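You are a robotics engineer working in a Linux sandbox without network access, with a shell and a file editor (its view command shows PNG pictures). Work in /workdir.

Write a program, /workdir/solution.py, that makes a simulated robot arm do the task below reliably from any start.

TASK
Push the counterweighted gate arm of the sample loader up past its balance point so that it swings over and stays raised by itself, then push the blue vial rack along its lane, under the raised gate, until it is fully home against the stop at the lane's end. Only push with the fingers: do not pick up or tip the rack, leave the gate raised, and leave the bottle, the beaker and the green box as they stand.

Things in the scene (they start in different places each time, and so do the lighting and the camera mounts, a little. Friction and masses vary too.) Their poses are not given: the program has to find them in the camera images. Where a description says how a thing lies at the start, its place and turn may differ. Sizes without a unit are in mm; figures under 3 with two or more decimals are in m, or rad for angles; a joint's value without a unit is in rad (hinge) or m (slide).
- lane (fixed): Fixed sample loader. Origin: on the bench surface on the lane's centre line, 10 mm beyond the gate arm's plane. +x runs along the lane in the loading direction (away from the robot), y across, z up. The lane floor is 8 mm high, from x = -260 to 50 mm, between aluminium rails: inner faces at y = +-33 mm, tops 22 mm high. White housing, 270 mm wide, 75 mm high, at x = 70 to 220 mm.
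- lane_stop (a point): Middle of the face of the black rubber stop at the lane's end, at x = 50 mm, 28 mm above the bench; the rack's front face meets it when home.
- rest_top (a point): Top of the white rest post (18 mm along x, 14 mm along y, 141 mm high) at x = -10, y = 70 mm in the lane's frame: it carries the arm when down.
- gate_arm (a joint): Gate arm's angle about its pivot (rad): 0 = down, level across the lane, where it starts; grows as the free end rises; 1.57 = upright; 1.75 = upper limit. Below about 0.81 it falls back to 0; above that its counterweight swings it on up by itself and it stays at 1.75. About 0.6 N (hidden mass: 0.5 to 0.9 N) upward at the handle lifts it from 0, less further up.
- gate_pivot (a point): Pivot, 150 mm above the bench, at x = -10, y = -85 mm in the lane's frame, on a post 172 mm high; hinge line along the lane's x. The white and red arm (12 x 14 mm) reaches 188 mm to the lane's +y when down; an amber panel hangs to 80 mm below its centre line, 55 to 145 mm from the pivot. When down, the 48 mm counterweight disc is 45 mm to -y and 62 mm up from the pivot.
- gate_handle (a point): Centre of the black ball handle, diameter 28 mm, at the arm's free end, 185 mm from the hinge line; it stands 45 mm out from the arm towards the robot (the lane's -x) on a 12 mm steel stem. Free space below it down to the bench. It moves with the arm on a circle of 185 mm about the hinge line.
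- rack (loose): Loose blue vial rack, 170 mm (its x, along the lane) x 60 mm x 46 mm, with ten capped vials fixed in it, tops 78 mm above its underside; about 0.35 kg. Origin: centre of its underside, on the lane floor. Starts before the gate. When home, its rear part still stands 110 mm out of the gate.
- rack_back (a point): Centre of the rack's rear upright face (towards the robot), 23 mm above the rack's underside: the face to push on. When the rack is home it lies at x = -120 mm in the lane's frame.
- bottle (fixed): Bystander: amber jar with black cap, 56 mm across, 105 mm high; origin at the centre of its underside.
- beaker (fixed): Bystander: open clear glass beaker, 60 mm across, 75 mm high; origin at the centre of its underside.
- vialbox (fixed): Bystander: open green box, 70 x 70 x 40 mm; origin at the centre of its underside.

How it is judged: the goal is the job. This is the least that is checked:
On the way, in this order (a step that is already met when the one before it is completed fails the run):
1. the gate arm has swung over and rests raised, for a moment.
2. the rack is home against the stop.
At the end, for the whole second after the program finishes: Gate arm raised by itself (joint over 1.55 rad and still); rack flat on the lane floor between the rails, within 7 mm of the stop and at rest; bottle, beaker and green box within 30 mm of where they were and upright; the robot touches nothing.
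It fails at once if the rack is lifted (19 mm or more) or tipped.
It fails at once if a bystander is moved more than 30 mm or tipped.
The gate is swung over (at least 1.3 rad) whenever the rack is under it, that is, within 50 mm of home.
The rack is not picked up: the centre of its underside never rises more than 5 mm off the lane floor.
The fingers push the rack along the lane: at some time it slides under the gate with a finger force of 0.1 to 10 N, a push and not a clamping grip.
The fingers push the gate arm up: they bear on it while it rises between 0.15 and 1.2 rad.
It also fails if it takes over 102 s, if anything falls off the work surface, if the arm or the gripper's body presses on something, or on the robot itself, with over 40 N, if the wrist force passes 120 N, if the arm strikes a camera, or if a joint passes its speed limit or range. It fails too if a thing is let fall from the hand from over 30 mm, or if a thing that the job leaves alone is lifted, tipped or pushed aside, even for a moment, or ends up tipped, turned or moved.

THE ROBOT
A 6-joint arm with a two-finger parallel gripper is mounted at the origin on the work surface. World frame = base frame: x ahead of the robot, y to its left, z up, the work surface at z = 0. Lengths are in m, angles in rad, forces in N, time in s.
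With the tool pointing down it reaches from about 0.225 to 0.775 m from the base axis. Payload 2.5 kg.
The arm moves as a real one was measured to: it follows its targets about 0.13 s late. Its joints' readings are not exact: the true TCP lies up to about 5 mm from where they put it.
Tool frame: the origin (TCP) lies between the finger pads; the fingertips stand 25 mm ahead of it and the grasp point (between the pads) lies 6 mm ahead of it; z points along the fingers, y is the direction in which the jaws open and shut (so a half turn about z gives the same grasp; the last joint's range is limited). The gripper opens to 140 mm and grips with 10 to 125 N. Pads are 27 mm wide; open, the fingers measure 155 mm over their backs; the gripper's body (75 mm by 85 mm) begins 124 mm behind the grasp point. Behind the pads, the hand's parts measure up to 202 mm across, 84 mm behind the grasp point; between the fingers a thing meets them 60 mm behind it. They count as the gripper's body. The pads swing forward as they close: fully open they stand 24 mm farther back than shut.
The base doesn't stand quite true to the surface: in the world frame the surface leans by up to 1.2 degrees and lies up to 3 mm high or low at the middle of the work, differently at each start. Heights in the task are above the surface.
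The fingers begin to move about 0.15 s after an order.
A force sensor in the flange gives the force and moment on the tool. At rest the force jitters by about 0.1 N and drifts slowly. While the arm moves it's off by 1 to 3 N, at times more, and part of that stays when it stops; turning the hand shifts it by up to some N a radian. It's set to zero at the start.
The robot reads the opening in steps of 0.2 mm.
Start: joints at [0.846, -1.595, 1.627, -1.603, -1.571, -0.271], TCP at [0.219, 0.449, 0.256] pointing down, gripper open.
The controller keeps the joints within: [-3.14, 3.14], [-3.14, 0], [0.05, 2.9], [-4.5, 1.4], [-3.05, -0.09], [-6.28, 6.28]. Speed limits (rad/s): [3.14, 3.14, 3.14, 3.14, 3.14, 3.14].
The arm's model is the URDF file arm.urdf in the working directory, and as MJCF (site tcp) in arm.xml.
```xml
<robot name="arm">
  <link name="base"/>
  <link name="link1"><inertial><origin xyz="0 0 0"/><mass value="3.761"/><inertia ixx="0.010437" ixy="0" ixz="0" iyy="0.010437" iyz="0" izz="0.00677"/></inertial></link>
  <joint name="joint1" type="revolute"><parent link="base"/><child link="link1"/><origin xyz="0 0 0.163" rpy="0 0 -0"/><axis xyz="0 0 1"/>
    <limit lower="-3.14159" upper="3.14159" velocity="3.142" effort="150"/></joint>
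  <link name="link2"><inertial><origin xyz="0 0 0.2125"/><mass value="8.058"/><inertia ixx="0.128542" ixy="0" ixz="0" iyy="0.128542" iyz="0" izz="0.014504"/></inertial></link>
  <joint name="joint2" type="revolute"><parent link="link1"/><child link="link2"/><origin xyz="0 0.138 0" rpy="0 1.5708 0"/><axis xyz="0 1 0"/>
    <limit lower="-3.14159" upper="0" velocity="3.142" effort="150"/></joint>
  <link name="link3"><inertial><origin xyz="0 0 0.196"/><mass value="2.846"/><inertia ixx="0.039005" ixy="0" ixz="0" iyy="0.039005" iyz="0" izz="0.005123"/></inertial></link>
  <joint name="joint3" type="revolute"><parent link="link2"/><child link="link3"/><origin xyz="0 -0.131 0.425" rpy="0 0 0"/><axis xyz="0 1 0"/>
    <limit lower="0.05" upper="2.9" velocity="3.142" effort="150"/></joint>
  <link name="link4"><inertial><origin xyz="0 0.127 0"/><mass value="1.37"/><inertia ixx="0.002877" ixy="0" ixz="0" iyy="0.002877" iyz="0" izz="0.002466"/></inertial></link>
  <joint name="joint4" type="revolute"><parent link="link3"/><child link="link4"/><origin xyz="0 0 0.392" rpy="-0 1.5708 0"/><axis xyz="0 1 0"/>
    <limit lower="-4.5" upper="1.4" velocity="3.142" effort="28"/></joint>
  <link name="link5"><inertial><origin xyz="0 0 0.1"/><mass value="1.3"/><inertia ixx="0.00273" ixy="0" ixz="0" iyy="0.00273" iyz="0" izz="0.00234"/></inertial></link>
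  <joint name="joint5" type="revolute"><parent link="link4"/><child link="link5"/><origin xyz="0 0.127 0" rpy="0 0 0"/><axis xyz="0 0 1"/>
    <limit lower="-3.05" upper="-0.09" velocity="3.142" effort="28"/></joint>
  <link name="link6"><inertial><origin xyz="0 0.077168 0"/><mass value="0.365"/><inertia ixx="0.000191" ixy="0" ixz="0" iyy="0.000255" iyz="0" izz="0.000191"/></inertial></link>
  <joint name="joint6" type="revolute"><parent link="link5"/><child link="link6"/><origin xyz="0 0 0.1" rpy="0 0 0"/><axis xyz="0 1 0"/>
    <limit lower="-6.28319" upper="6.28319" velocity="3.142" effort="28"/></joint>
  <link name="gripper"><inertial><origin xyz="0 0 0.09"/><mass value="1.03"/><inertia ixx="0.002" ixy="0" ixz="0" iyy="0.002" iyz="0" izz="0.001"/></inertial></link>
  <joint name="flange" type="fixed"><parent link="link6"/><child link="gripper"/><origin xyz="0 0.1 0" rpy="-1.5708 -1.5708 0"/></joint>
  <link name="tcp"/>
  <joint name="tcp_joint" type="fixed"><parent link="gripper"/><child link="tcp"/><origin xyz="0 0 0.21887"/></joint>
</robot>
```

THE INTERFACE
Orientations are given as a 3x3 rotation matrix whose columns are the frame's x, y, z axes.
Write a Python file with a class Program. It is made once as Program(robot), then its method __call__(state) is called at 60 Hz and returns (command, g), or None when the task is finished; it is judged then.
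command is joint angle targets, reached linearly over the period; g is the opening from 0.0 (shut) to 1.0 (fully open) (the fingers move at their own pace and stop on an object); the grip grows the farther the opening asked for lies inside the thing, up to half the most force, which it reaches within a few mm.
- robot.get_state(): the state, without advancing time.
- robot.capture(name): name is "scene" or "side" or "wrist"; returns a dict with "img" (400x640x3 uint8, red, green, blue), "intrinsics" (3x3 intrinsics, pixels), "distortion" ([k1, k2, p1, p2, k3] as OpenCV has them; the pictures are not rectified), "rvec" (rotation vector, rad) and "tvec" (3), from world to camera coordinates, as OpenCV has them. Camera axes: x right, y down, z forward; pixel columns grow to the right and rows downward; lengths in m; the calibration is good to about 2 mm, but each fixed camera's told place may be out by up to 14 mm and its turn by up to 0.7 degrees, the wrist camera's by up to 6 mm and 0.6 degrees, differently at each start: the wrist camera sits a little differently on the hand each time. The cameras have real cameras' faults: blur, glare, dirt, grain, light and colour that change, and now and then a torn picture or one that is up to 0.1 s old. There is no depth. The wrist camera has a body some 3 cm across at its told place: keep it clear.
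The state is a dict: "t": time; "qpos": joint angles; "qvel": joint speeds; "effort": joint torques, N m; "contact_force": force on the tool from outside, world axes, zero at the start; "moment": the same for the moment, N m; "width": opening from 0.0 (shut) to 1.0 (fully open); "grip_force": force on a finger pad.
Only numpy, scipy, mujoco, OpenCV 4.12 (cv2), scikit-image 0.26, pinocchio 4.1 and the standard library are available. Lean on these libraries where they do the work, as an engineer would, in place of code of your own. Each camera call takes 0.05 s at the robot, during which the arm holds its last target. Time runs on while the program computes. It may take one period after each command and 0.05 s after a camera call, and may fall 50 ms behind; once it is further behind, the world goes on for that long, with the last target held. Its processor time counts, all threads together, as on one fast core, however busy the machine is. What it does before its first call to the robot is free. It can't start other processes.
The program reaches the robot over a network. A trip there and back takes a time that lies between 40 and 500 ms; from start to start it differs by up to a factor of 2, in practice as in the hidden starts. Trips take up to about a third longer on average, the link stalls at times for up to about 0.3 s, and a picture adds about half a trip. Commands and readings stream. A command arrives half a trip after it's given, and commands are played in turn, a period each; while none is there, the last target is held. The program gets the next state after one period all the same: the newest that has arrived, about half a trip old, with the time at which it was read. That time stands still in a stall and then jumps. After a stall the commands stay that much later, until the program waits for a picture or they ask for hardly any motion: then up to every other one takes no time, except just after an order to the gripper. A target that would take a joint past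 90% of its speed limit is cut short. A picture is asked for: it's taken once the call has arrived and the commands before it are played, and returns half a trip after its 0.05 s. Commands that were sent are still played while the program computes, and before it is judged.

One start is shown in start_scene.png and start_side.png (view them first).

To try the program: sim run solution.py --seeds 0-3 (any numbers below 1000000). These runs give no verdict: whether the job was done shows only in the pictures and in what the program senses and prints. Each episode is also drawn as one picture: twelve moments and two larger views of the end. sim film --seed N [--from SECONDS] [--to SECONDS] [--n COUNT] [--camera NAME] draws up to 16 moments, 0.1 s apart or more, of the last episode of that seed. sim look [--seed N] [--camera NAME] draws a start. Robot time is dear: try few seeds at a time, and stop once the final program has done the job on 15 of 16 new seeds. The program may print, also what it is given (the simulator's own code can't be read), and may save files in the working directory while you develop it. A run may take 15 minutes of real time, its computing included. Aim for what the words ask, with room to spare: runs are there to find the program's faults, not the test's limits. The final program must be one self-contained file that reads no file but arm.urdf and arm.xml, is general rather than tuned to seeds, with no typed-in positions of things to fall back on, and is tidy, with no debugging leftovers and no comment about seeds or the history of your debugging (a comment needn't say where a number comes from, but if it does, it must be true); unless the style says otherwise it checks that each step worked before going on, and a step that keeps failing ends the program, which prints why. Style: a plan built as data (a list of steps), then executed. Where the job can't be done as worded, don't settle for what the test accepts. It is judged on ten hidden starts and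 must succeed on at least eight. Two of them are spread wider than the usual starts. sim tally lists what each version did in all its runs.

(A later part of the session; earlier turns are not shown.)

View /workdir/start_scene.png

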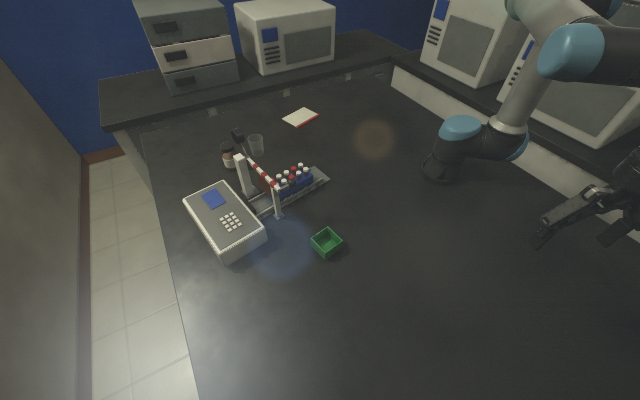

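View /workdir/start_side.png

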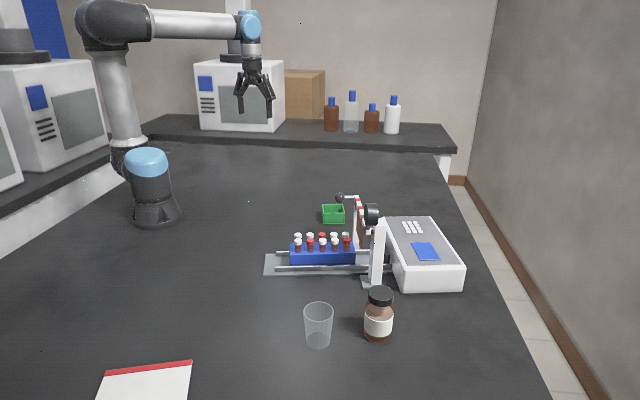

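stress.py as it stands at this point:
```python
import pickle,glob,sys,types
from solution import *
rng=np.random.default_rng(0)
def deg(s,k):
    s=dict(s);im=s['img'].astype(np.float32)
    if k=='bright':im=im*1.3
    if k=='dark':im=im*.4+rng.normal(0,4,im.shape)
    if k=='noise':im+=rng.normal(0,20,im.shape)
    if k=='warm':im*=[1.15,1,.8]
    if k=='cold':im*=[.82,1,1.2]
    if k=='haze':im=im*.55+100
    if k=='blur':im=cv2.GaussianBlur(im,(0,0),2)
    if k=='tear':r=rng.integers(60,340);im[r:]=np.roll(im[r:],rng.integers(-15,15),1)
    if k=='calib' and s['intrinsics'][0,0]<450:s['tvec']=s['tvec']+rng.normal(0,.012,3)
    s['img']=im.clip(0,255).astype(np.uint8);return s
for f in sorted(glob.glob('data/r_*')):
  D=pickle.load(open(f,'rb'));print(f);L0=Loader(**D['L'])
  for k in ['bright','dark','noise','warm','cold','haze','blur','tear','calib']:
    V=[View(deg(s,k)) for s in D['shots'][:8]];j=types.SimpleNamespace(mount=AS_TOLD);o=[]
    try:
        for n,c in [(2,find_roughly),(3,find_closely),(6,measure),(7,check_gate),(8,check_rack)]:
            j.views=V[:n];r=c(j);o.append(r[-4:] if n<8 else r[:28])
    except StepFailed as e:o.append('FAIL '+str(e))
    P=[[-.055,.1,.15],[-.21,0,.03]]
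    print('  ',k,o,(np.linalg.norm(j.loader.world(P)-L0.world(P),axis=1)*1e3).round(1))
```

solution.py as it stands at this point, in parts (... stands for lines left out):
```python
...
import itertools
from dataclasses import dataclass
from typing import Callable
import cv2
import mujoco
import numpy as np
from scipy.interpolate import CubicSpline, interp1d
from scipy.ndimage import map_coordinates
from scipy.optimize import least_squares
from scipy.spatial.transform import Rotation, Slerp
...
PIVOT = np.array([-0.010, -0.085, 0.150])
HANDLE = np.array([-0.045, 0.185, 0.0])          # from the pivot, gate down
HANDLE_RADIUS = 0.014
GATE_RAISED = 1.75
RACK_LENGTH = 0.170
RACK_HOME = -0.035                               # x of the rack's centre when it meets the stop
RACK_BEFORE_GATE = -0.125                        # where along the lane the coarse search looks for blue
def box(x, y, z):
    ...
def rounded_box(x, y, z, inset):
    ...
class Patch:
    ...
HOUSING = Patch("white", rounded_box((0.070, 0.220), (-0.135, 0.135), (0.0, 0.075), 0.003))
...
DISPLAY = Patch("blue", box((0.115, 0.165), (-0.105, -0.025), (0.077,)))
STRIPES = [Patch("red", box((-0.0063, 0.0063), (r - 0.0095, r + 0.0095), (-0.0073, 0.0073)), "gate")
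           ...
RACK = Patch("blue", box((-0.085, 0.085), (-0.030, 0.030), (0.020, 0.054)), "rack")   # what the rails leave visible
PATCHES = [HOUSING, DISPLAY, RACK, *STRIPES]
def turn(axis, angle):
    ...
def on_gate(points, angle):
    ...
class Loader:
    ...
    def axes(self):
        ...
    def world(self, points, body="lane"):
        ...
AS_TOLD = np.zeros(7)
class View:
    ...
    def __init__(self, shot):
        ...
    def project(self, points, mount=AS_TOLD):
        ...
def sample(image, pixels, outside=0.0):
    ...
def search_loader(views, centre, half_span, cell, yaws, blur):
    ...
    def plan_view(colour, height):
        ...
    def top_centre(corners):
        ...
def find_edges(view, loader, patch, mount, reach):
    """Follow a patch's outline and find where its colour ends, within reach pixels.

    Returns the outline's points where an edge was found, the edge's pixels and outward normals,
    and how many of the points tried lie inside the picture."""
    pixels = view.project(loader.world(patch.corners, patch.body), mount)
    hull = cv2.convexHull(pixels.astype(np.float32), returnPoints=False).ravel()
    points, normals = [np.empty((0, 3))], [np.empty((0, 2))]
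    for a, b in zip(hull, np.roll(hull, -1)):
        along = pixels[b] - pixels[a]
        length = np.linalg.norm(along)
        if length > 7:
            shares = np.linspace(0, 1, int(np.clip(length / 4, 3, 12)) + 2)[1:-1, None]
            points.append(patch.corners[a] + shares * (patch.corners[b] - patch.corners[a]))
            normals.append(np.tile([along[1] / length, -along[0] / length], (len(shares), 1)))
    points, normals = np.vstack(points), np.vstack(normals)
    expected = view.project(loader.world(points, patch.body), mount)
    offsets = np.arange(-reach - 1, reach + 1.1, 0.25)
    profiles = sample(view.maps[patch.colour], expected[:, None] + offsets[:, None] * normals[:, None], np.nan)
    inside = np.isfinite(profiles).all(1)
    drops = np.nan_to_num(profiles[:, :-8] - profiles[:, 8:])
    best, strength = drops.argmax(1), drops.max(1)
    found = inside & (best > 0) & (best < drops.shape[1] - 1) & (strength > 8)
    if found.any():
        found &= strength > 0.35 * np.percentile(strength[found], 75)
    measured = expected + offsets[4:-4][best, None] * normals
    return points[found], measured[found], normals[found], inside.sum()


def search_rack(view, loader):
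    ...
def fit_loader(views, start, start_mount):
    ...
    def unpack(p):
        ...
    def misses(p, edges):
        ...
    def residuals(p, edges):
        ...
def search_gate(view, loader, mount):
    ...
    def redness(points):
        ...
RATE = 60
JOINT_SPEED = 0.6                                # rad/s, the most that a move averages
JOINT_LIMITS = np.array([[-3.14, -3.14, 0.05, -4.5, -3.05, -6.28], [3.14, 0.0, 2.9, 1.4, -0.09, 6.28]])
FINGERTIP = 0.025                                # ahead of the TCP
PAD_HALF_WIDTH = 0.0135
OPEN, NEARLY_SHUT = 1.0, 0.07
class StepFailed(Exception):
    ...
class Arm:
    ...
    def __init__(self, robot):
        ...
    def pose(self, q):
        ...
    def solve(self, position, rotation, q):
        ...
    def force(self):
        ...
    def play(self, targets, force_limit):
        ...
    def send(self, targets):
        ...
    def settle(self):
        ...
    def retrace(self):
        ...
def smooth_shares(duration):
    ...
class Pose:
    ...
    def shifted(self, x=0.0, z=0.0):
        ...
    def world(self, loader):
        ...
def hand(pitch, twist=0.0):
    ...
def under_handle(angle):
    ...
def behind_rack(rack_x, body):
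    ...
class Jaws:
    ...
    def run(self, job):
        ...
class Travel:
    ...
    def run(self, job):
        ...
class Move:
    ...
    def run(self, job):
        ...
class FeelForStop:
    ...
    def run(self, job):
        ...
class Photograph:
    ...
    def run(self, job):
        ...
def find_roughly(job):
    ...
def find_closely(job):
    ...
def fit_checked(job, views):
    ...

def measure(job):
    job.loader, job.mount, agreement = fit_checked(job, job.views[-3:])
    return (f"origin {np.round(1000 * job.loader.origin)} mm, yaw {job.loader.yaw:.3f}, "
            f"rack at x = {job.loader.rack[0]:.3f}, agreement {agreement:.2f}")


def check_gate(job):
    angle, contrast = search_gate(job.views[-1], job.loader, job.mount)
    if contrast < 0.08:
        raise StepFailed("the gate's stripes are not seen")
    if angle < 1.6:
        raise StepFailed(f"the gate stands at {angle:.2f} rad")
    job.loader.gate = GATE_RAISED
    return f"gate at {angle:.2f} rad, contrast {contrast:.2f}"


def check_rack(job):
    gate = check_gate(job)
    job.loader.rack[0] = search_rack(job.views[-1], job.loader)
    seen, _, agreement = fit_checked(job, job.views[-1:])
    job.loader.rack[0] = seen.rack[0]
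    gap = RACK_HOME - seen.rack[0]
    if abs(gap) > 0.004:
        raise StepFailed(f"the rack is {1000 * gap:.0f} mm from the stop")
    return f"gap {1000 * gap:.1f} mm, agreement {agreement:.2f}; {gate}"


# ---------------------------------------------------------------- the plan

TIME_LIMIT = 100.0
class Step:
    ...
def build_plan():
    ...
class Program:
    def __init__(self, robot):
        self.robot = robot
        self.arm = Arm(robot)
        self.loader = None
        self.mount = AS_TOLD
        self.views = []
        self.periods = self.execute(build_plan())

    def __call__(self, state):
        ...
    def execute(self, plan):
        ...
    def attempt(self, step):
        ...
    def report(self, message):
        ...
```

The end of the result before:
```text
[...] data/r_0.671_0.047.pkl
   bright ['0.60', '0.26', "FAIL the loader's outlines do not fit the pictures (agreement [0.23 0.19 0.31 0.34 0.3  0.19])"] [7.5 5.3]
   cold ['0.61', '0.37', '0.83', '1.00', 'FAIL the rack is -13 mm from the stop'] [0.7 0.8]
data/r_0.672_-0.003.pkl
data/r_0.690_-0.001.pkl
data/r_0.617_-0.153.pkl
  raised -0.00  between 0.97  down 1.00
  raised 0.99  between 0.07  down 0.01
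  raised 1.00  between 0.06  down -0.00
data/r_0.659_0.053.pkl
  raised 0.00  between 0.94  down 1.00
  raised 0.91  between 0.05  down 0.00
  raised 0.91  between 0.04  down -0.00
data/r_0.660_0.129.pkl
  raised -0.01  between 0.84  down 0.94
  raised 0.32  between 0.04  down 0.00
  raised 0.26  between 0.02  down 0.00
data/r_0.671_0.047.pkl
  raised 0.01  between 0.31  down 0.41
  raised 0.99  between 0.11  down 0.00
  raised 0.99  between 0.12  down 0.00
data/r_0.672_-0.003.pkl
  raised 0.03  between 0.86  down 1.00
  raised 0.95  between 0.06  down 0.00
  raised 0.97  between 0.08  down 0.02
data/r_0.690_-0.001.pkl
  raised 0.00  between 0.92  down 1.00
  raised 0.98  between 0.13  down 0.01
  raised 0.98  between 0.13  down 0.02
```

```bash
cd /workdir; sed -i 's/(strength > 8)/(strength > 4)/' solution.py; python stress.py | grep -E "FAIL|data|dark|noise"; md5sum solution.py; sim run solution.py --seeds 400-403
```

```text
data/r_0.617_-0.153.pkl
   dark ['0.47', '0.82', '0.78', '0.87', 'gap -0.4 mm, agreement 0.82;'] [0.5 0.6]
   noise ['0.50', '0.84', '0.75', '0.97', 'gap -0.4 mm, agreement 0.77;'] [1.3 1.9]
data/r_0.659_0.053.pkl
   dark ['0.41', '0.79', '0.80', '0.70', 'gap -0.0 mm, agreement 0.83;'] [0.4 0.5]
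   noise ['0.43', '0.82', '0.78', '0.87', 'gap -1.7 mm, agreement 0.77;'] [0.3 1. ]
data/r_0.660_0.129.pkl
   dark ['0.37', '0.61', '0.73', '0.20', 'gap 0.2 mm, agreement 0.76; '] [0.5 1. ]
   noise ['0.40', '0.75', '0.74', '0.32', 'gap 0.8 mm, agreement 0.70; '] [0.9 1.9]
data/r_0.671_0.047.pkl
   bright ['0.60', '0.26', "FAIL the loader's outlines do not fit the pictures (agreement [0.25 0.24 0.25 0.35 0.37 0.2 ])"] [7.5 5.3]
   dark ['0.55', '0.44', '0.72', '0.92', 'gap -1.7 mm, agreement 0.77;'] [0.4 0.3]
   noise ['0.59', '0.49', '0.78', '0.99', 'gap -1.8 mm, agreement 0.78;'] [0.6 0.8]
   cold ['0.61', '0.37', '0.84', '1.00', 'FAIL the rack is -13 mm from the stop'] [0.7 0.8]
data/r_0.672_-0.003.pkl
   dark ['0.42', '0.79', '0.85', '0.74', 'gap 0.8 mm, agreement 0.83; '] [0.4 0.4]
   noise ['0.44', '0.86', '0.81', '0.89', 'gap 0.4 mm, agreement 0.77; '] [0.3 0.7]
data/r_0.690_-0.001.pkl
   dark ['0.59', '0.83', '0.84', '0.91', 'gap 0.5 mm, agreement 0.82; '] [0.3 0.5]
   noise ['0.61', '0.83', '0.84', '0.96', 'gap 0.8 mm, agreement 0.80; '] [0.6 1.1]
08a4606c43f28f7c86c94accd6cf209d  solution.py
seed 400: ran (51.58 s, 0.65 s of it while the program computed)
  peaks (forces smoothed over 0.04 s; joint_speed as a share of its limit): {'wrist_N': 11.52, 'joint_speed': 0.35}
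  printed:
      0.7 s  find the loader: done, near [0.636 0.104], match 0.64
      3.3 s  look at it from above: done, at [0.633 0.092], match 0.69
     11.9 s  measure it: done, origin [634.  93.   2.] mm, yaw -0.056, rack at x = -0.123, agreement 0.83
     28.1 s  swing the gate up: done, gate at 1.76 rad, contrast 0.14
     49.6 s  push the rack home: done, gap 0.2 mm, agreement 0.80; gate at 1.69 rad, contrast 0.14
seed 401: ran (52.48 s, 0.66 s of it while the program computed)
  peaks (forces smoothed over 0.04 s; joint_speed as a share of its limit): {'wrist_N': 13.94, 'joint_speed': 0.36}
  printed:
      0.7 s  find the loader: done, near [0.66  0.056], match 0.56
      3.9 s  look at it from above: done, at [0.663 0.05 ], match 0.81
     12.5 s  measure it: done, origin [660.  47.   2.] mm, yaw 0.147, rack at x = -0.112, agreement 0.78
     28.9 s  swing the gate up: done, gate at 1.77 rad, contrast 0.93
     50.5 s  push the rack home: done, gap -0.3 mm, agreement 0.85; gate at 1.77 rad, contrast 0.96
seed 402: ran (55.23 s, 0.62 s of it while the program computed)
  peaks (forces smoothed over 0.04 s; joint_speed as a share of its limit): {'wrist_N': 14.73, 'joint_speed': 0.35}
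  printed:
      0.7 s  find the loader: done, near [ 0.628 -0.056], match 0.60
      4.2 s  look at it from above: done, at [ 0.637 -0.041], match 0.88
     13.3 s  measure it: done, origin [637. -43.  -0.] mm, yaw -0.078, rack at x = -0.112, agreement 0.84
     30.4 s  swing the gate up: done, gate at 1.76 rad, contrast 0.99
     53.1 s  push the rack home: done, gap 0.8 mm, agreement 0.84; gate at 1.75 rad, contrast 1.00
seed 403: ran (52.97 s, 0.64 s of it while the program computed)
  peaks (forces smoothed over 0.04 s; joint_speed as a share of its limit): {'wrist_N': 11.65, 'joint_speed': 0.35}
  printed:
      0.7 s  find the loader: done, near [0.668 0.04 ], match 0.60
      4.0 s  look at it from above: done, at [0.674 0.037], match 0.73
     12.5 s  measure it: done, origin [670.  39.  -0.] mm, yaw 0.153, rack at x = -0.118, agreement 0.75
     29.2 s  swing the gate up: done, gate at 1.75 rad, contrast 0.60
     50.9 s  push the rack home: done, gap 0.8 mm, agreement 0.82; gate at 1.75 rad, contrast 0.57
seed 400 drawn, picture: /workdir/pics/film_29_400.png
seed 401 drawn, picture: /workdir/pics/film_29_401.png
seed 402 drawn, picture: /workdir/pics/film_29_402.png
seed 403 drawn, picture: /workdir/pics/film_29_403.png
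4 run
```

View /workdir/pics/film_29_400.png

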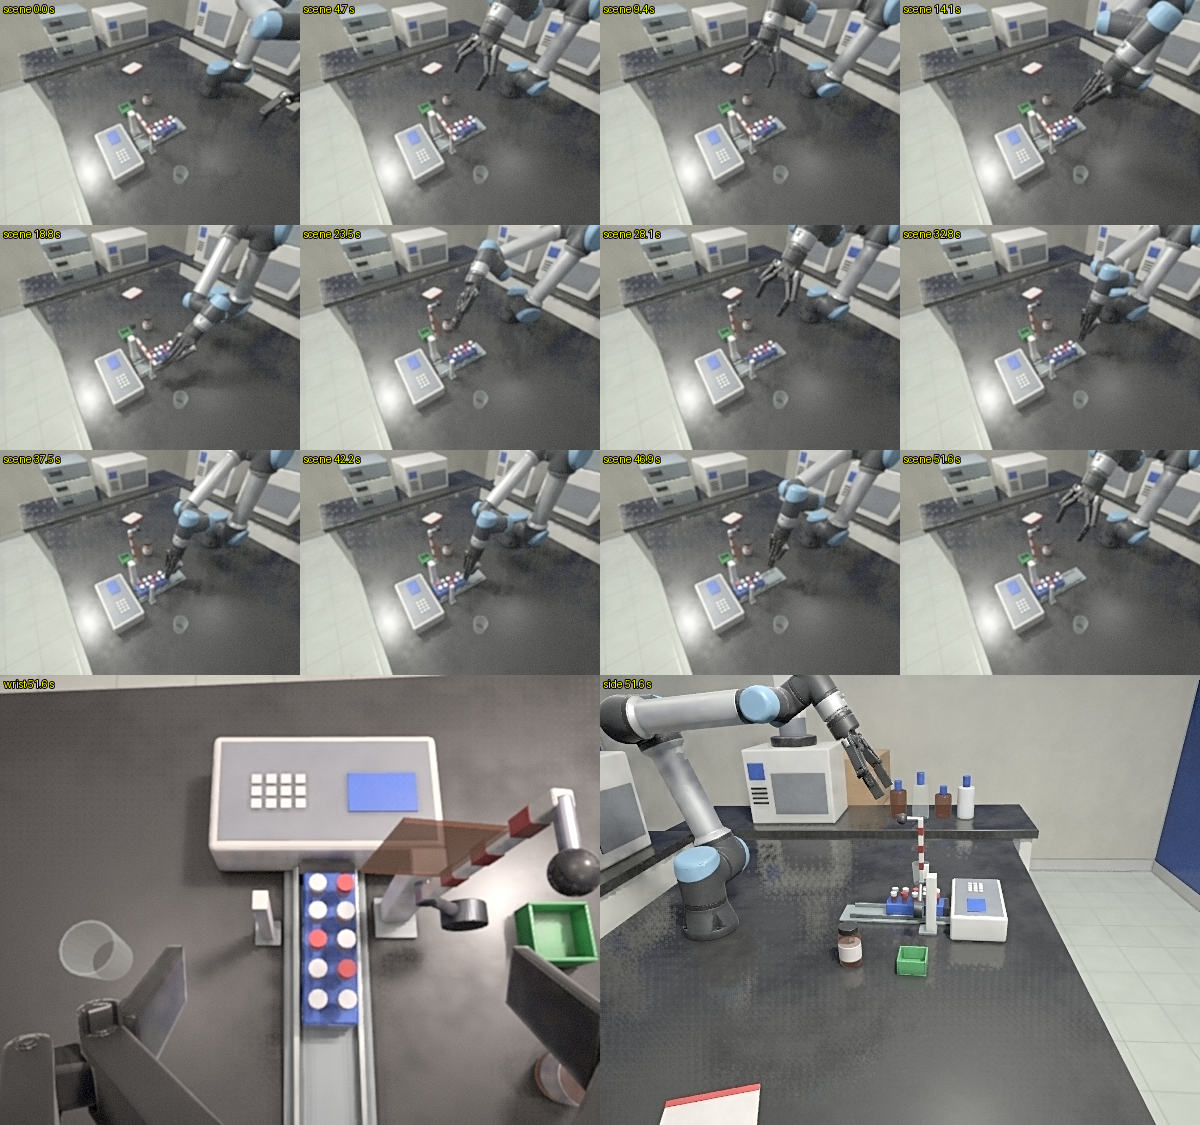

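```bash
cd /workdir; python - <<'E'
s=open('solution.py').read()
a=s.index("def check_gate(job)");b=s.index("    seen, _, agreement = fit_checked")
s=s[:a]+'''def check_gate(job):
    """Backlight can hide the raised arm's stripes. The gate rests only down or raised, so it is
    then enough that a good picture no longer shows the stripes that were seen with the gate down."""
    angle, contrast = search_gate(job.views[-1], job.loader, job.mount)
    if contrast < 0.3 * job.stripe_contrast:
        fit_checked(job, job.views[-1:])
        finding = "gate gone from its rest"
    elif angle > 1.6:
        finding = f"gate at {angle:.2f} rad"
    else:
        raise StepFailed(f"the gate stands at {angle:.2f} rad")
    job.loader.gate = GATE_RAISED
    return f"{finding}, contrast {contrast:.2f}"


def check_rack(job):
    job.loader.rack[0] = search_rack(job.views[-1], job.loader)
    gate = check_gate(job)
'''+s[b:]
s=s.replace('''fit_checked(job, job.views[-3:])
''','''fit_checked(job, job.views[-3:])
    _, job.stripe_contrast = search_gate(job.views[-3], job.loader, job.mount)
''').replace("        self.views = []\n","        self.stripe_contrast = None              # of the lowered gate, from the overview\n        self.views = []\n")
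open('solution.py','w').write(s)
E
python stress.py | grep -E "FAIL|data"; python - <<'E'
import pickle,glob,types
from solution import *
for f in sorted(glob.glob('data/r_*')):
    D=pickle.load(open(f,'rb'));V=[View(s) for s in D['shots']];j=types.SimpleNamespace(mount=AS_TOLD)
    for n,c in [(2,find_roughly),(3,find_closely),(6,measure)]: j.views=V[:n];c(j)
    for n,c,name in [(4,check_gate,'gate still down'),(7,check_gate,'gate up'),(7,check_rack,'rack not pushed')]:
        j.views=V[:n]
        try:print(name,'->',c(j),end=' | ')
        except StepFailed as e:print(name,'-> REJECT',e,end=' | ')
    print()
E
md5sum solution.py; sim run solution.py --seeds 500-503
```

```text
data/r_0.617_-0.153.pkl
data/r_0.659_0.053.pkl
data/r_0.660_0.129.pkl
data/r_0.671_0.047.pkl
   bright ['0.60', '0.26', "FAIL the loader's outlines do not fit the pictures (agreement [0.25 0.24 0.25 0.35 0.37 0.2 ])"] [7.5 5.3]
   cold ['0.61', '0.37', '0.84', '1.00', 'FAIL the rack is -13 mm from the stop'] [0.7 0.8]
data/r_0.672_-0.003.pkl
data/r_0.690_-0.001.pkl
gate still down -> REJECT the gate stands at 0.06 rad | gate up -> gate at 1.77 rad, contrast 0.99 | rack not pushed -> REJECT the rack is 93 mm from the stop | 
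gate still down -> REJECT the gate stands at 0.19 rad | gate up -> gate at 1.75 rad, contrast 0.91 | rack not pushed -> REJECT the rack is 82 mm from the stop | 
gate still down -> REJECT the gate stands at 0.18 rad | gate up -> gate at 1.77 rad, contrast 0.32 | rack not pushed -> REJECT the rack is 81 mm from the stop | 
gate still down -> REJECT the gate stands at 0.11 rad | gate up -> gate at 1.76 rad, contrast 1.00 | rack not pushed -> REJECT the rack is 76 mm from the stop | 
gate still down -> REJECT the gate stands at 0.17 rad | gate up -> gate at 1.76 rad, contrast 0.95 | rack not pushed -> REJECT the rack is 89 mm from the stop | 
gate still down -> REJECT the gate stands at 0.05 rad | gate up -> gate at 1.78 rad, contrast 0.98 | rack not pushed -> REJECT the rack is 82 mm from the stop | 
f43ff9815ab13cd1ffab3d6db2abc533  solution.py
seed 500: ran (55.36 s, 0.69 s of it while the program computed)
  peaks (forces smoothed over 0.04 s; joint_speed as a share of its limit): {'wrist_N': 14.31, 'joint_speed': 0.36}
  printed:
      0.8 s  find the loader: done, near [0.644 0.024], match 0.57
      3.9 s  look at it from above: done, at [0.647 0.024], match 0.67
     13.0 s  measure it: done, origin [646.  28.   1.] mm, yaw -0.048, rack at x = -0.120, agreement 0.78
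     30.0 s  swing the gate up: done, gate at 1.75 rad, contrast 0.92
     53.2 s  push the rack home: done, gap 0.7 mm, agreement 0.78; gate at 1.76 rad, contrast 0.95
seed 501: ran (53.53 s, 0.66 s of it while the program computed)
  peaks (forces smoothed over 0.04 s; joint_speed as a share of its limit): {'wrist_N': 14.24, 'joint_speed': 0.35}
  printed:
      0.8 s  find the loader: done, near [0.676 0.08 ], match 0.40
      3.8 s  look at it from above: done, at [0.676 0.077], match 0.84
     12.6 s  measure it: done, origin [676.  76.   0.] mm, yaw 0.012, rack at x = -0.113, agreement 0.77
     29.4 s  swing the gate up: done, gate at 1.76 rad, contrast 0.95
     51.4 s  push the rack home: done, gap 0.7 mm, agreement 0.81; gate at 1.76 rad, contrast 0.94
seed 502: ran (51.87 s, 0.63 s of it while the program computed)
  peaks (forces smoothed over 0.04 s; joint_speed as a share of its limit): {'wrist_N': 14.46, 'joint_speed': 0.35}
  printed:
      0.7 s  find the loader: done, near [0.684 0.04 ], match 0.62
      3.5 s  look at it from above: done, at [0.669 0.028], match 0.75
     12.2 s  measure it: done, origin [670.  32.  -1.] mm, yaw -0.022, rack at x = -0.120, agreement 0.75
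     28.2 s  swing the gate up: done, gate at 1.76 rad, contrast 0.96
     49.9 s  push the rack home: done, gap 0.5 mm, agreement 0.75; gate at 1.76 rad, contrast 0.96
seed 503: ran (51.94 s, 0.59 s of it while the program computed)
  peaks (forces smoothed over 0.04 s; joint_speed as a share of its limit): {'wrist_N': 12.0, 'joint_speed': 0.35}
  printed:
      0.7 s  find the loader: done, near [ 0.628 -0.136], match 0.60
      4.4 s  look at it from above: done, at [ 0.634 -0.133], match 0.80
     12.5 s  measure it: done, origin [ 633. -134.    2.] mm, yaw 0.005, rack at x = -0.111, agreement 0.88
     28.3 s  swing the gate up: done, gate at 1.77 rad, contrast 0.98
     49.9 s  push the rack home: done, gap 0.3 mm, agreement 0.86; gate at 1.76 rad, contrast 1.00
seed 500 drawn, picture: /workdir/pics/film_33_500.png
seed 501 drawn, picture: /workdir/pics/film_33_501.png
seed 502 drawn, picture: /workdir/pics/film_33_502.png
seed 503 drawn, picture: /workdir/pics/film_33_503.png
4 run
```

```bash
cd /workdir; sim run solution.py --seeds 504-509 | grep -vE "drawn|printed"
```

```text
seed 504: ran (55.89 s, 0.67 s of it while the program computed)
  peaks (forces smoothed over 0.04 s; joint_speed as a share of its limit): {'wrist_N': 11.5, 'joint_speed': 0.36}
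      0.7 s  find the loader: done, near [ 0.596 -0.152], match 0.59
      4.9 s  look at it from above: done, at [ 0.596 -0.155], match 0.87
     13.8 s  measure it: done, origin [ 603. -164.    1.] mm, yaw 0.084, rack at x = -0.110, agreement 0.91
     30.7 s  swing the gate up: done, gate at 1.75 rad, contrast 1.00
     53.8 s  push the rack home: done, gap -0.6 mm, agreement 0.88; gate at 1.75 rad, contrast 1.00
seed 505: ran (53.45 s, 0.58 s of it while the program computed)
  peaks (forces smoothed over 0.04 s; joint_speed as a share of its limit): {'wrist_N': 13.33, 'joint_speed': 0.35}
      0.7 s  find the loader: done, near [0.652 0.152], match 0.51
      3.4 s  look at it from above: done, at [0.661 0.149], match 0.71
     12.0 s  measure it: done, origin [664. 155.  -0.] mm, yaw 0.190, rack at x = -0.114, agreement 0.84
     28.2 s  swing the gate up: done, gate at 1.80 rad, contrast 0.98
     51.4 s  push the rack home: done, gap 0.3 mm, agreement 0.81; gate at 1.80 rad, contrast 0.97
seed 506: ran (52.58 s, 0.68 s of it while the program computed)
  peaks (forces smoothed over 0.04 s; joint_speed as a share of its limit): {'wrist_N': 11.33, 'joint_speed': 0.35}
      0.7 s  find the loader: done, near [0.668 0.104], match 0.59
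      3.2 s  look at it from above: done, at [0.665 0.092], match 0.73
     12.0 s  measure it: done, origin [664.  93.   3.] mm, yaw -0.081, rack at x = -0.117, agreement 0.82
     28.5 s  swing the gate up: done, gate at 1.76 rad, contrast 0.82
     50.6 s  push the rack home: done, gap 1.1 mm, agreement 0.69; gate at 1.76 rad, contrast 0.80
seed 507: ran (58.68 s, 0.64 s of it while the program computed)
  peaks (forces smoothed over 0.04 s; joint_speed as a share of its limit): {'wrist_N': 13.17, 'joint_speed': 0.36}
      0.8 s  find the loader: done, near [ 0.636 -0.144], match 0.53
      4.9 s  look at it from above: done, at [ 0.633 -0.159], match 0.85
     14.7 s  measure it: done, origin [ 638. -161.   -0.] mm, yaw 0.000, rack at x = -0.130, agreement 0.78
     32.4 s  swing the gate up: done, gate at 1.75 rad, contrast 0.96
     56.4 s  push the rack home: done, gap 0.1 mm, agreement 0.82; gate at 1.75 rad, contrast 0.95
seed 508: ran (54.47 s, 0.66 s of it while the program computed)
  peaks (forces smoothed over 0.04 s; joint_speed as a share of its limit): {'wrist_N': 15.03, 'joint_speed': 0.35}
      0.8 s  find the loader: done, near [0.62  0.032], match 0.54
      3.8 s  look at it from above: done, at [0.62  0.032], match 0.86
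     12.5 s  measure it: done, origin [630.  33.  -2.] mm, yaw -0.138, rack at x = -0.123, agreement 0.82
     29.3 s  swing the gate up: done, gate at 1.77 rad, contrast 0.99
     52.4 s  push the rack home: done, gap -0.4 mm, agreement 0.87; gate at 1.77 rad, contrast 0.99
seed 509: ran (54.73 s, 0.68 s of it while the program computed)
  peaks (forces smoothed over 0.04 s; joint_speed as a share of its limit): {'wrist_N': 14.54, 'joint_speed': 0.35}
      0.8 s  find the loader: done, near [0.612 0.096], match 0.61
      3.7 s  look at it from above: done, at [0.609 0.09 ], match 0.85
     13.1 s  measure it: done, origin [610.  86.   1.] mm, yaw 0.047, rack at x = -0.111, agreement 0.83
     30.1 s  swing the gate up: done, gate at 1.76 rad, contrast 0.99
     52.6 s  push the rack home: done, gap 0.7 mm, agreement 0.86; gate at 1.76 rad, contrast 0.99
6 run
```

```bash
cd /workdir; sim run solution.py --seeds 510-515 | grep -vE "drawn|printed"; sim tally; md5sum solution.py; python - <<'E'
import cv2,glob,numpy as np
T=[cv2.imread(glob.glob(f'pics/film_*_{s}.png')[0])[675:] for s in range(500,516)]
T=[cv2.resize(t,None,fx=.8,fy=.8,interpolation=cv2.INTER_AREA) for t in T]
for n,k in (('m.png',0),('m2.png',8)):cv2.imwrite(n,np.vstack([np.hstack(T[k+i:k+i+2]) for i in range(0,8,2)]))
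E
```

View /workdir/m.png

View /workdir/m2.png

```text
seed 510: ran (51.84 s, 0.65 s of it while the program computed)
  peaks (forces smoothed over 0.04 s; joint_speed as a share of its limit): {'wrist_N': 12.21, 'joint_speed': 0.36}
      0.6 s  find the loader: done, near [ 0.66  -0.016], match 0.45
      3.8 s  look at it from above: done, at [ 0.666 -0.022], match 0.86
     12.1 s  measure it: done, origin [670. -16.   1.] mm, yaw -0.039, rack at x = -0.130, agreement 0.79
     28.1 s  swing the gate up: done, gate at 1.76 rad, contrast 0.98
     49.9 s  push the rack home: done, gap 0.3 mm, agreement 0.86; gate at 1.76 rad, contrast 0.89
seed 511: ran (53.05 s, 0.6 s of it while the program computed)
  peaks (forces smoothed over 0.04 s; joint_speed as a share of its limit): {'wrist_N': 11.93, 'joint_speed': 0.36}
      0.7 s  find the loader: done, near [0.684 0.04 ], match 0.51
      3.9 s  look at it from above: done, at [0.678 0.085], match 0.84
     12.4 s  measure it: done, origin [682.  84.   1.] mm, yaw 0.156, rack at x = -0.118, agreement 0.92
     28.9 s  swing the gate up: done, gate at 1.77 rad, contrast 1.00
     51.0 s  push the rack home: done, gap -0.2 mm, agreement 0.86; gate at 1.77 rad, contrast 1.00
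seed 512: ran (52.0 s, 0.67 s of it while the program computed)
  peaks (forces smoothed over 0.04 s; joint_speed as a share of its limit): {'wrist_N': 13.51, 'joint_speed': 0.35}
      0.7 s  find the loader: done, near [0.596 0.2  ], match 0.48
      2.9 s  look at it from above: done, at [0.593 0.188], match 0.86
     11.7 s  measure it: done, origin [594. 192.   1.] mm, yaw -0.107, rack at x = -0.125, agreement 0.81
     27.9 s  swing the gate up: done, gate at 1.76 rad, contrast 0.96
     50.1 s  push the rack home: done, gap -0.6 mm, agreement 0.81; gate at 1.75 rad, contrast 0.96
seed 513: ran (57.01 s, 0.63 s of it while the program computed)
  peaks (forces smoothed over 0.04 s; joint_speed as a share of its limit): {'wrist_N': 15.57, 'joint_speed': 0.36}
      0.8 s  find the loader: done, near [0.636 0.024], match 0.49
      4.1 s  look at it from above: done, at [0.642 0.021], match 0.85
     13.7 s  measure it: done, origin [642.  17.   2.] mm, yaw -0.036, rack at x = -0.126, agreement 0.82
     31.0 s  swing the gate up: done, gate at 1.76 rad, contrast 0.91
     54.8 s  push the rack home: done, gap -1.0 mm, agreement 0.84; gate at 1.76 rad, contrast 0.90
seed 514: ran (52.32 s, 0.64 s of it while the program computed)
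  peaks (forces smoothed over 0.04 s; joint_speed as a share of its limit): {'wrist_N': 13.49, 'joint_speed': 0.35}
      0.7 s  find the loader: done, near [0.636 0.12 ], match 0.51
      3.1 s  look at it from above: done, at [0.633 0.117], match 0.75
     11.4 s  measure it: done, origin [632. 117.   1.] mm, yaw -0.043, rack at x = -0.114, agreement 0.86
     27.5 s  swing the gate up: done, gate at 1.76 rad, contrast 1.00
     50.5 s  push the rack home: done, gap -0.3 mm, agreement 0.73; gate at 1.76 rad, contrast 1.00
seed 515: ran (57.57 s, 0.59 s of it while the program computed)
  peaks (forces smoothed over 0.04 s; joint_speed as a share of its limit): {'wrist_N': 13.52, 'joint_speed': 0.36}
      0.9 s  find the loader: done, near [ 0.604 -0.088], match 0.60
      4.9 s  look at it from above: done, at [ 0.604 -0.109], match 0.86
     14.3 s  measure it: done, origin [ 596. -106.    1.] mm, yaw 0.176, rack at x = -0.115, agreement 0.75
     31.8 s  swing the gate up: done, gate at 1.77 rad, contrast 0.98
     55.4 s  push the rack home: done, gap -0.8 mm, agreement 0.81; gate at 1.78 rad, contrast 0.98
6 run
version 1, probe.py: 1 runs, on seeds 0; peak wrist force 0 N, highest fall 0 mm
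version 2, collect.py: 6 runs, on seeds 0-5; peak wrist force 6 N, highest fall 0 mm
version 3, dev.py: 2 runs, on seeds 0-1; peak wrist force 2 N, highest fall 0 mm
version 4, dev.py: 1 runs, on seeds 0; peak wrist force 28 N, highest fall 0 mm
version 5, dev.py: 4 runs, on seeds 1-4; peak wrist force 15 N, highest fall 0 mm
version 6, solution.py: 4 runs, on seeds 100-103; peak wrist force 16 N, highest fall 0 mm
version 7, snap.py: 1 runs, on seeds 102; peak wrist force 0 N, highest fall 0 mm
version 8, solution.py: 5 runs, on seeds 102,300-303; peak wrist force 12 N, highest fall 0 mm
version 9, dev.py: 1 runs, on seeds 102; peak wrist force 12 N, highest fall 0 mm
version 10, solution.py: 4 runs, on seeds 400-403; peak wrist force 15 N, highest fall 0 mm
version 11, solution.py as it stands: 16 runs, on seeds 500-515; peak wrist force 16 N, highest fall 0 mm
f43ff9815ab13cd1ffab3d6db2abc533  solution.py
```

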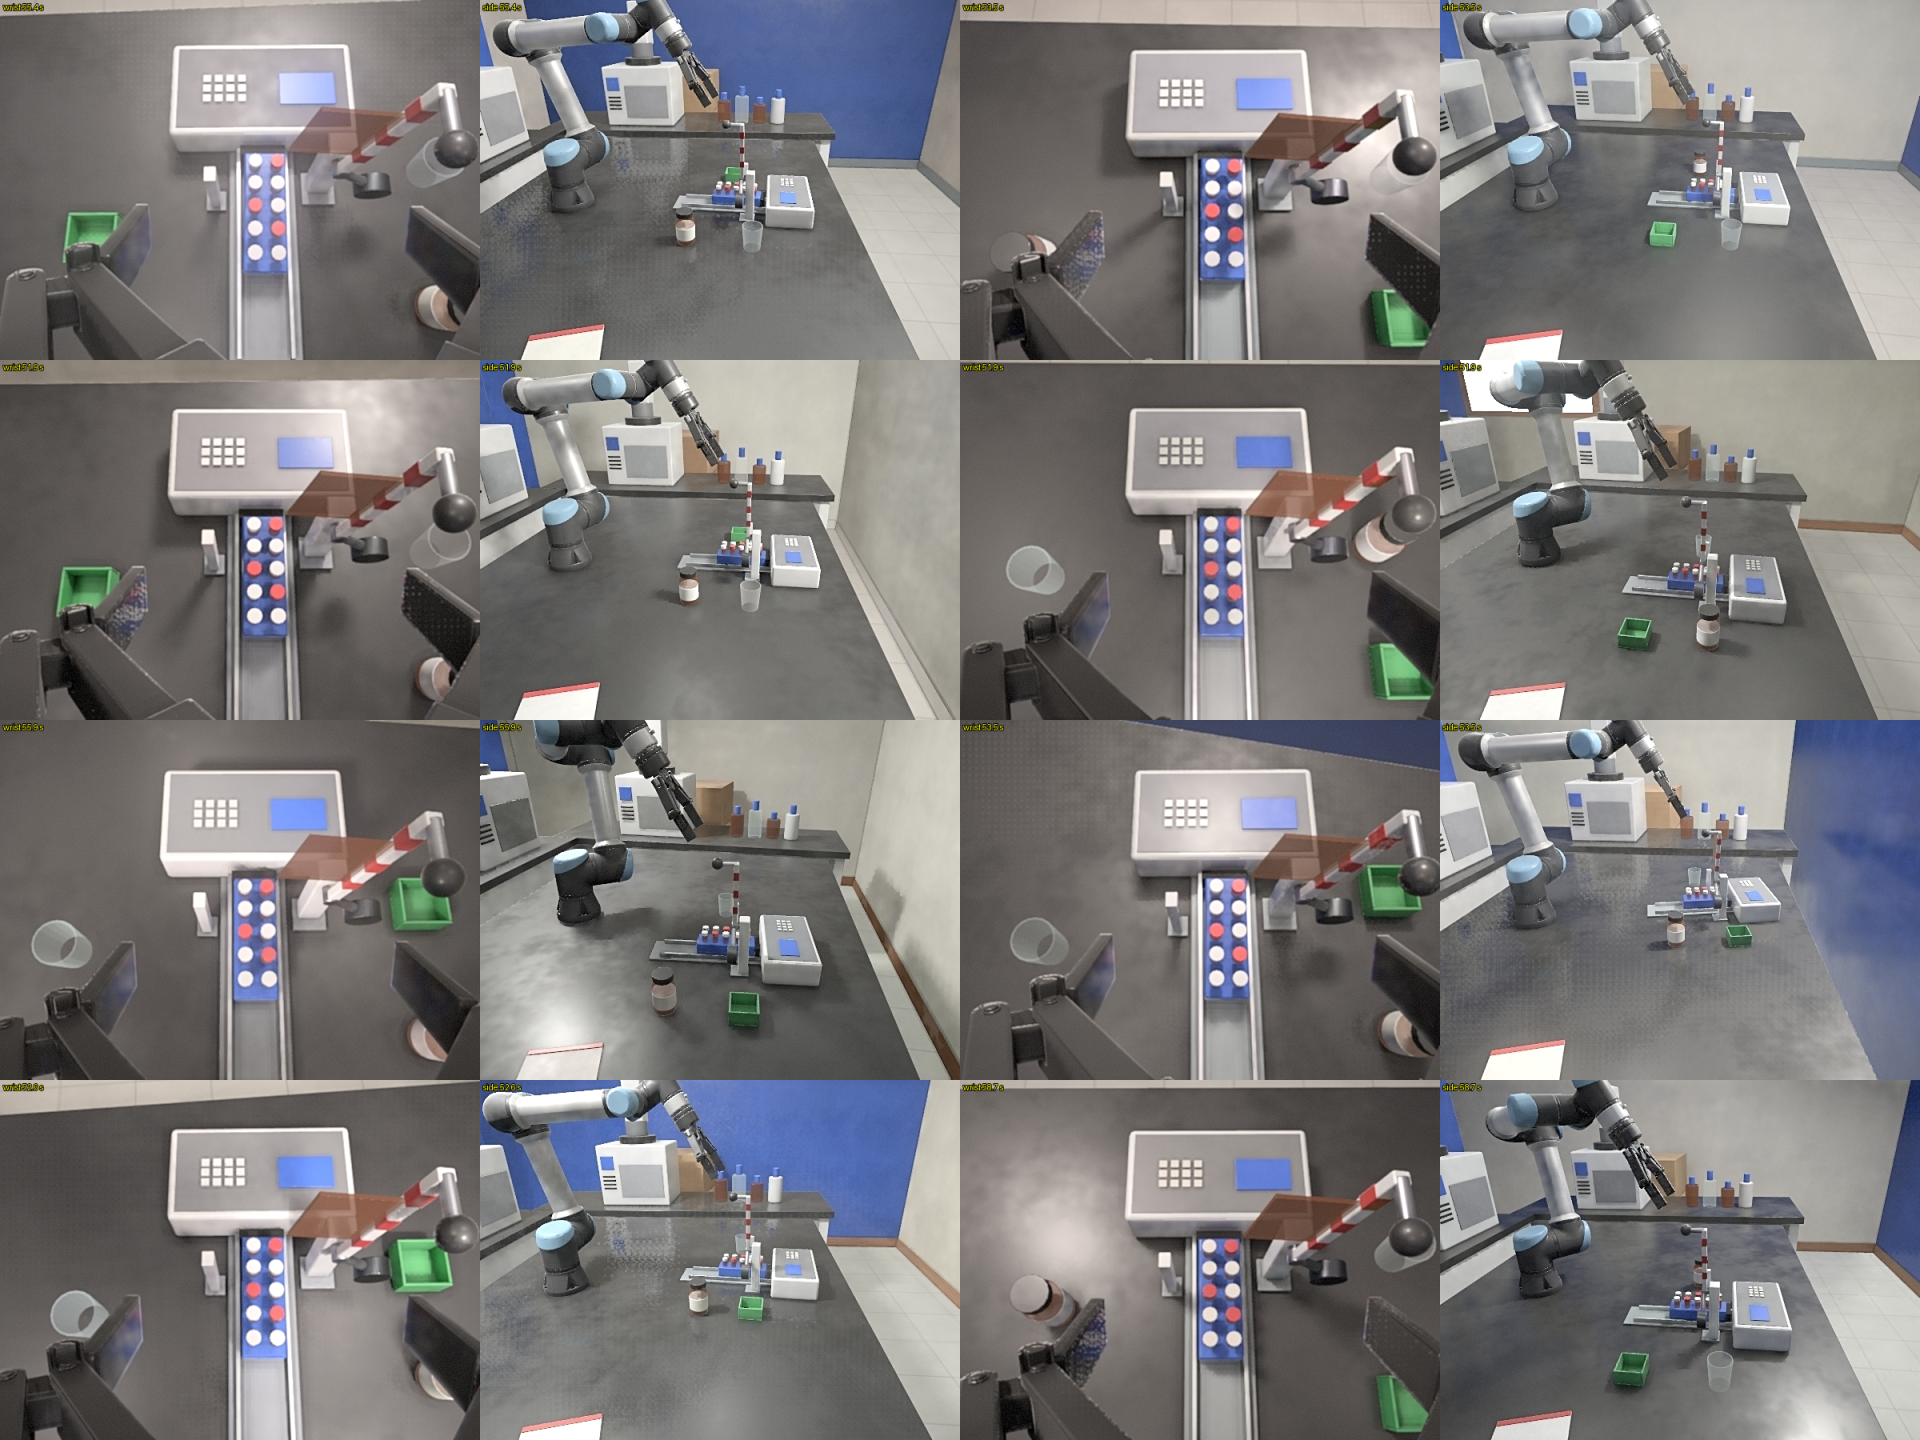

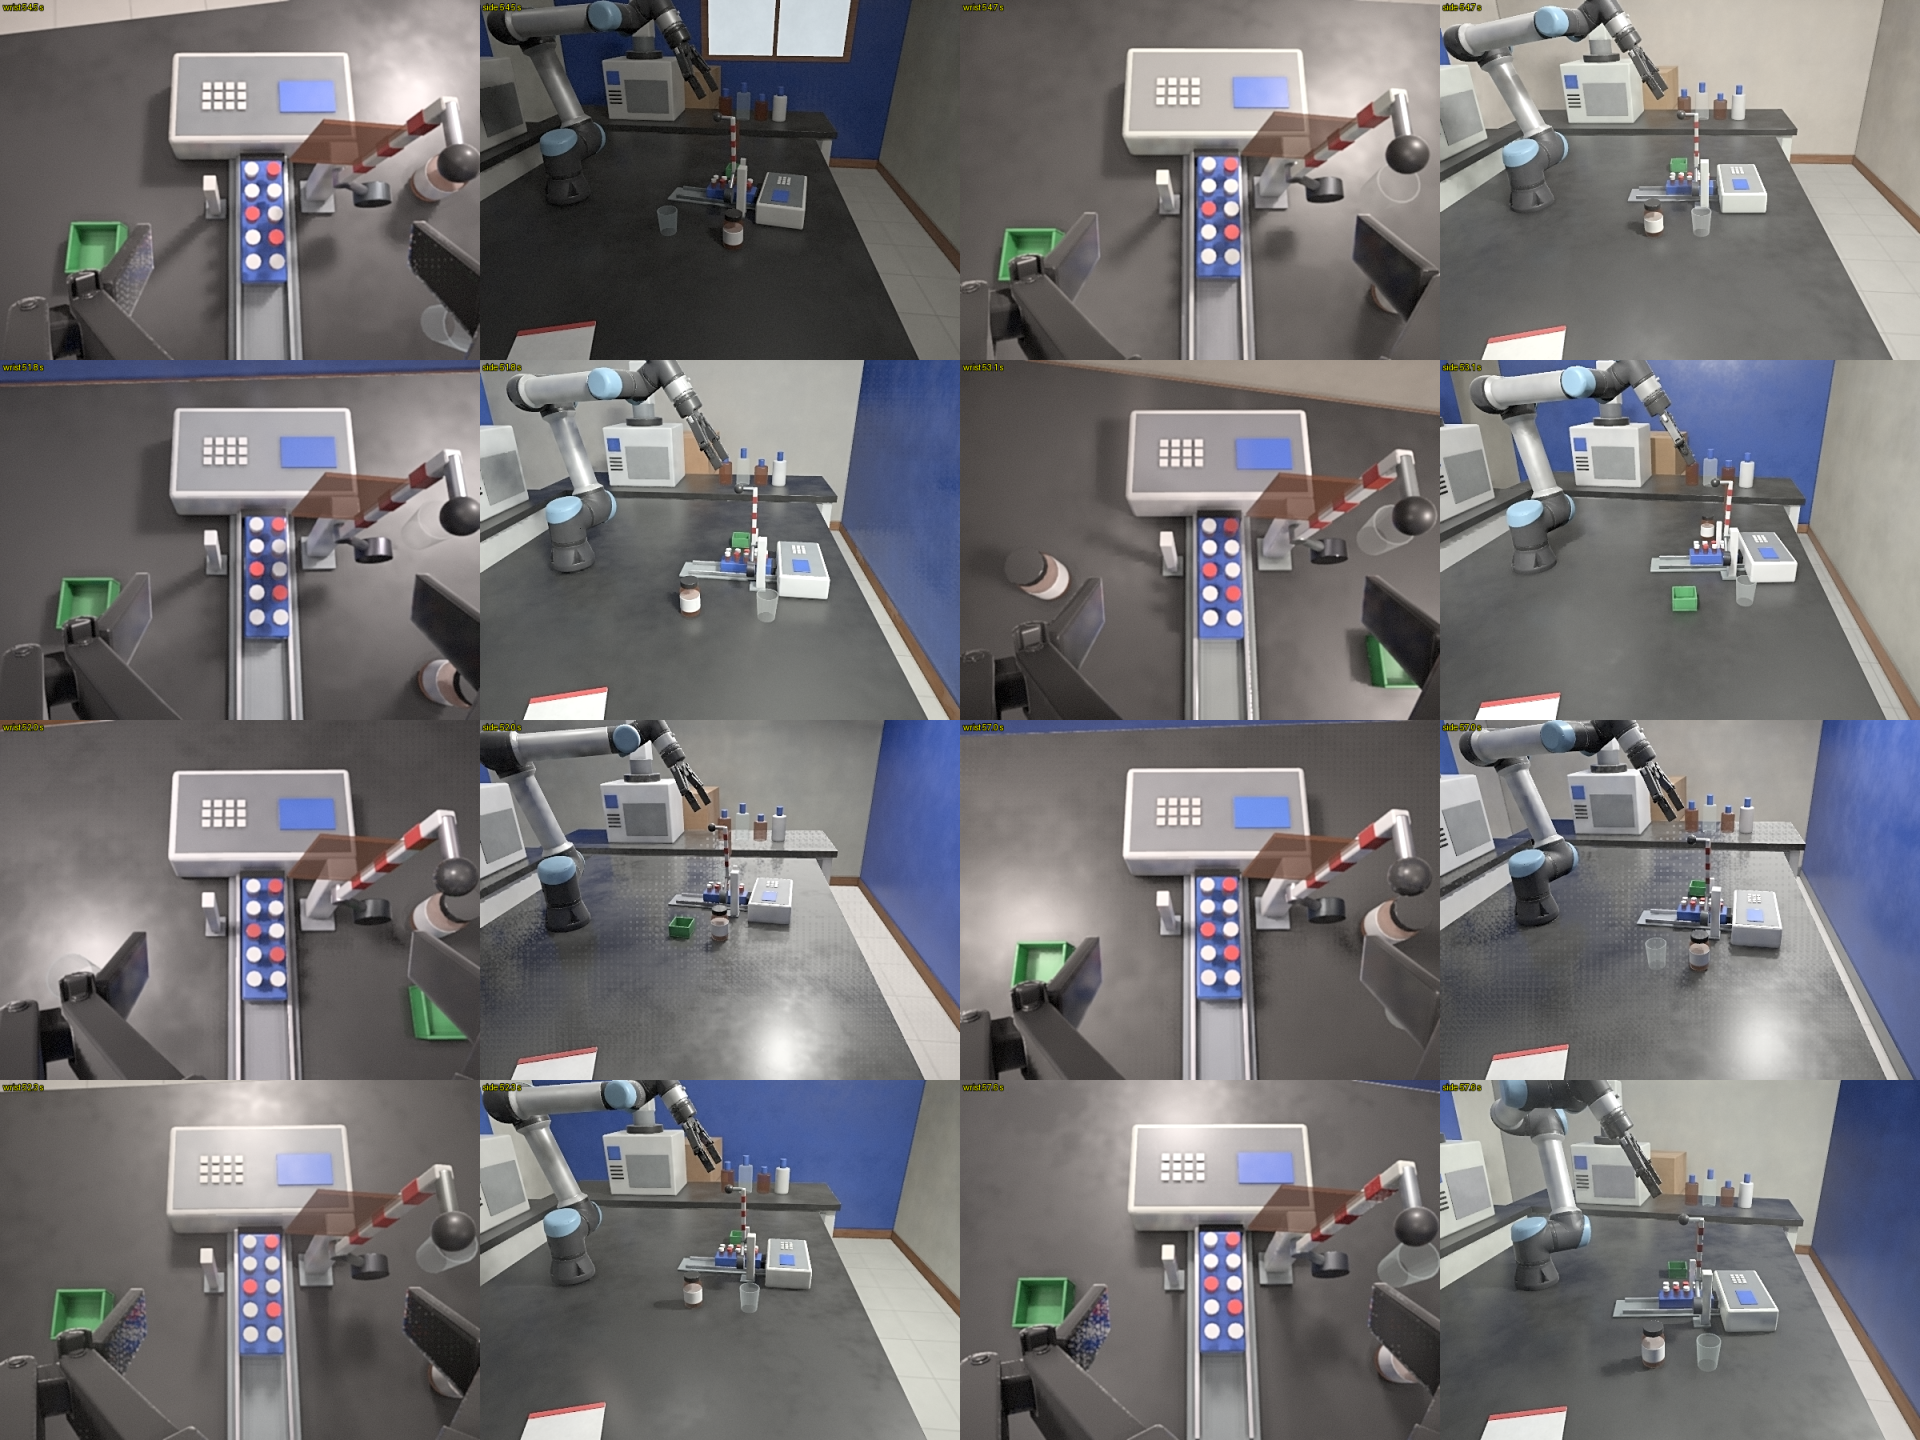

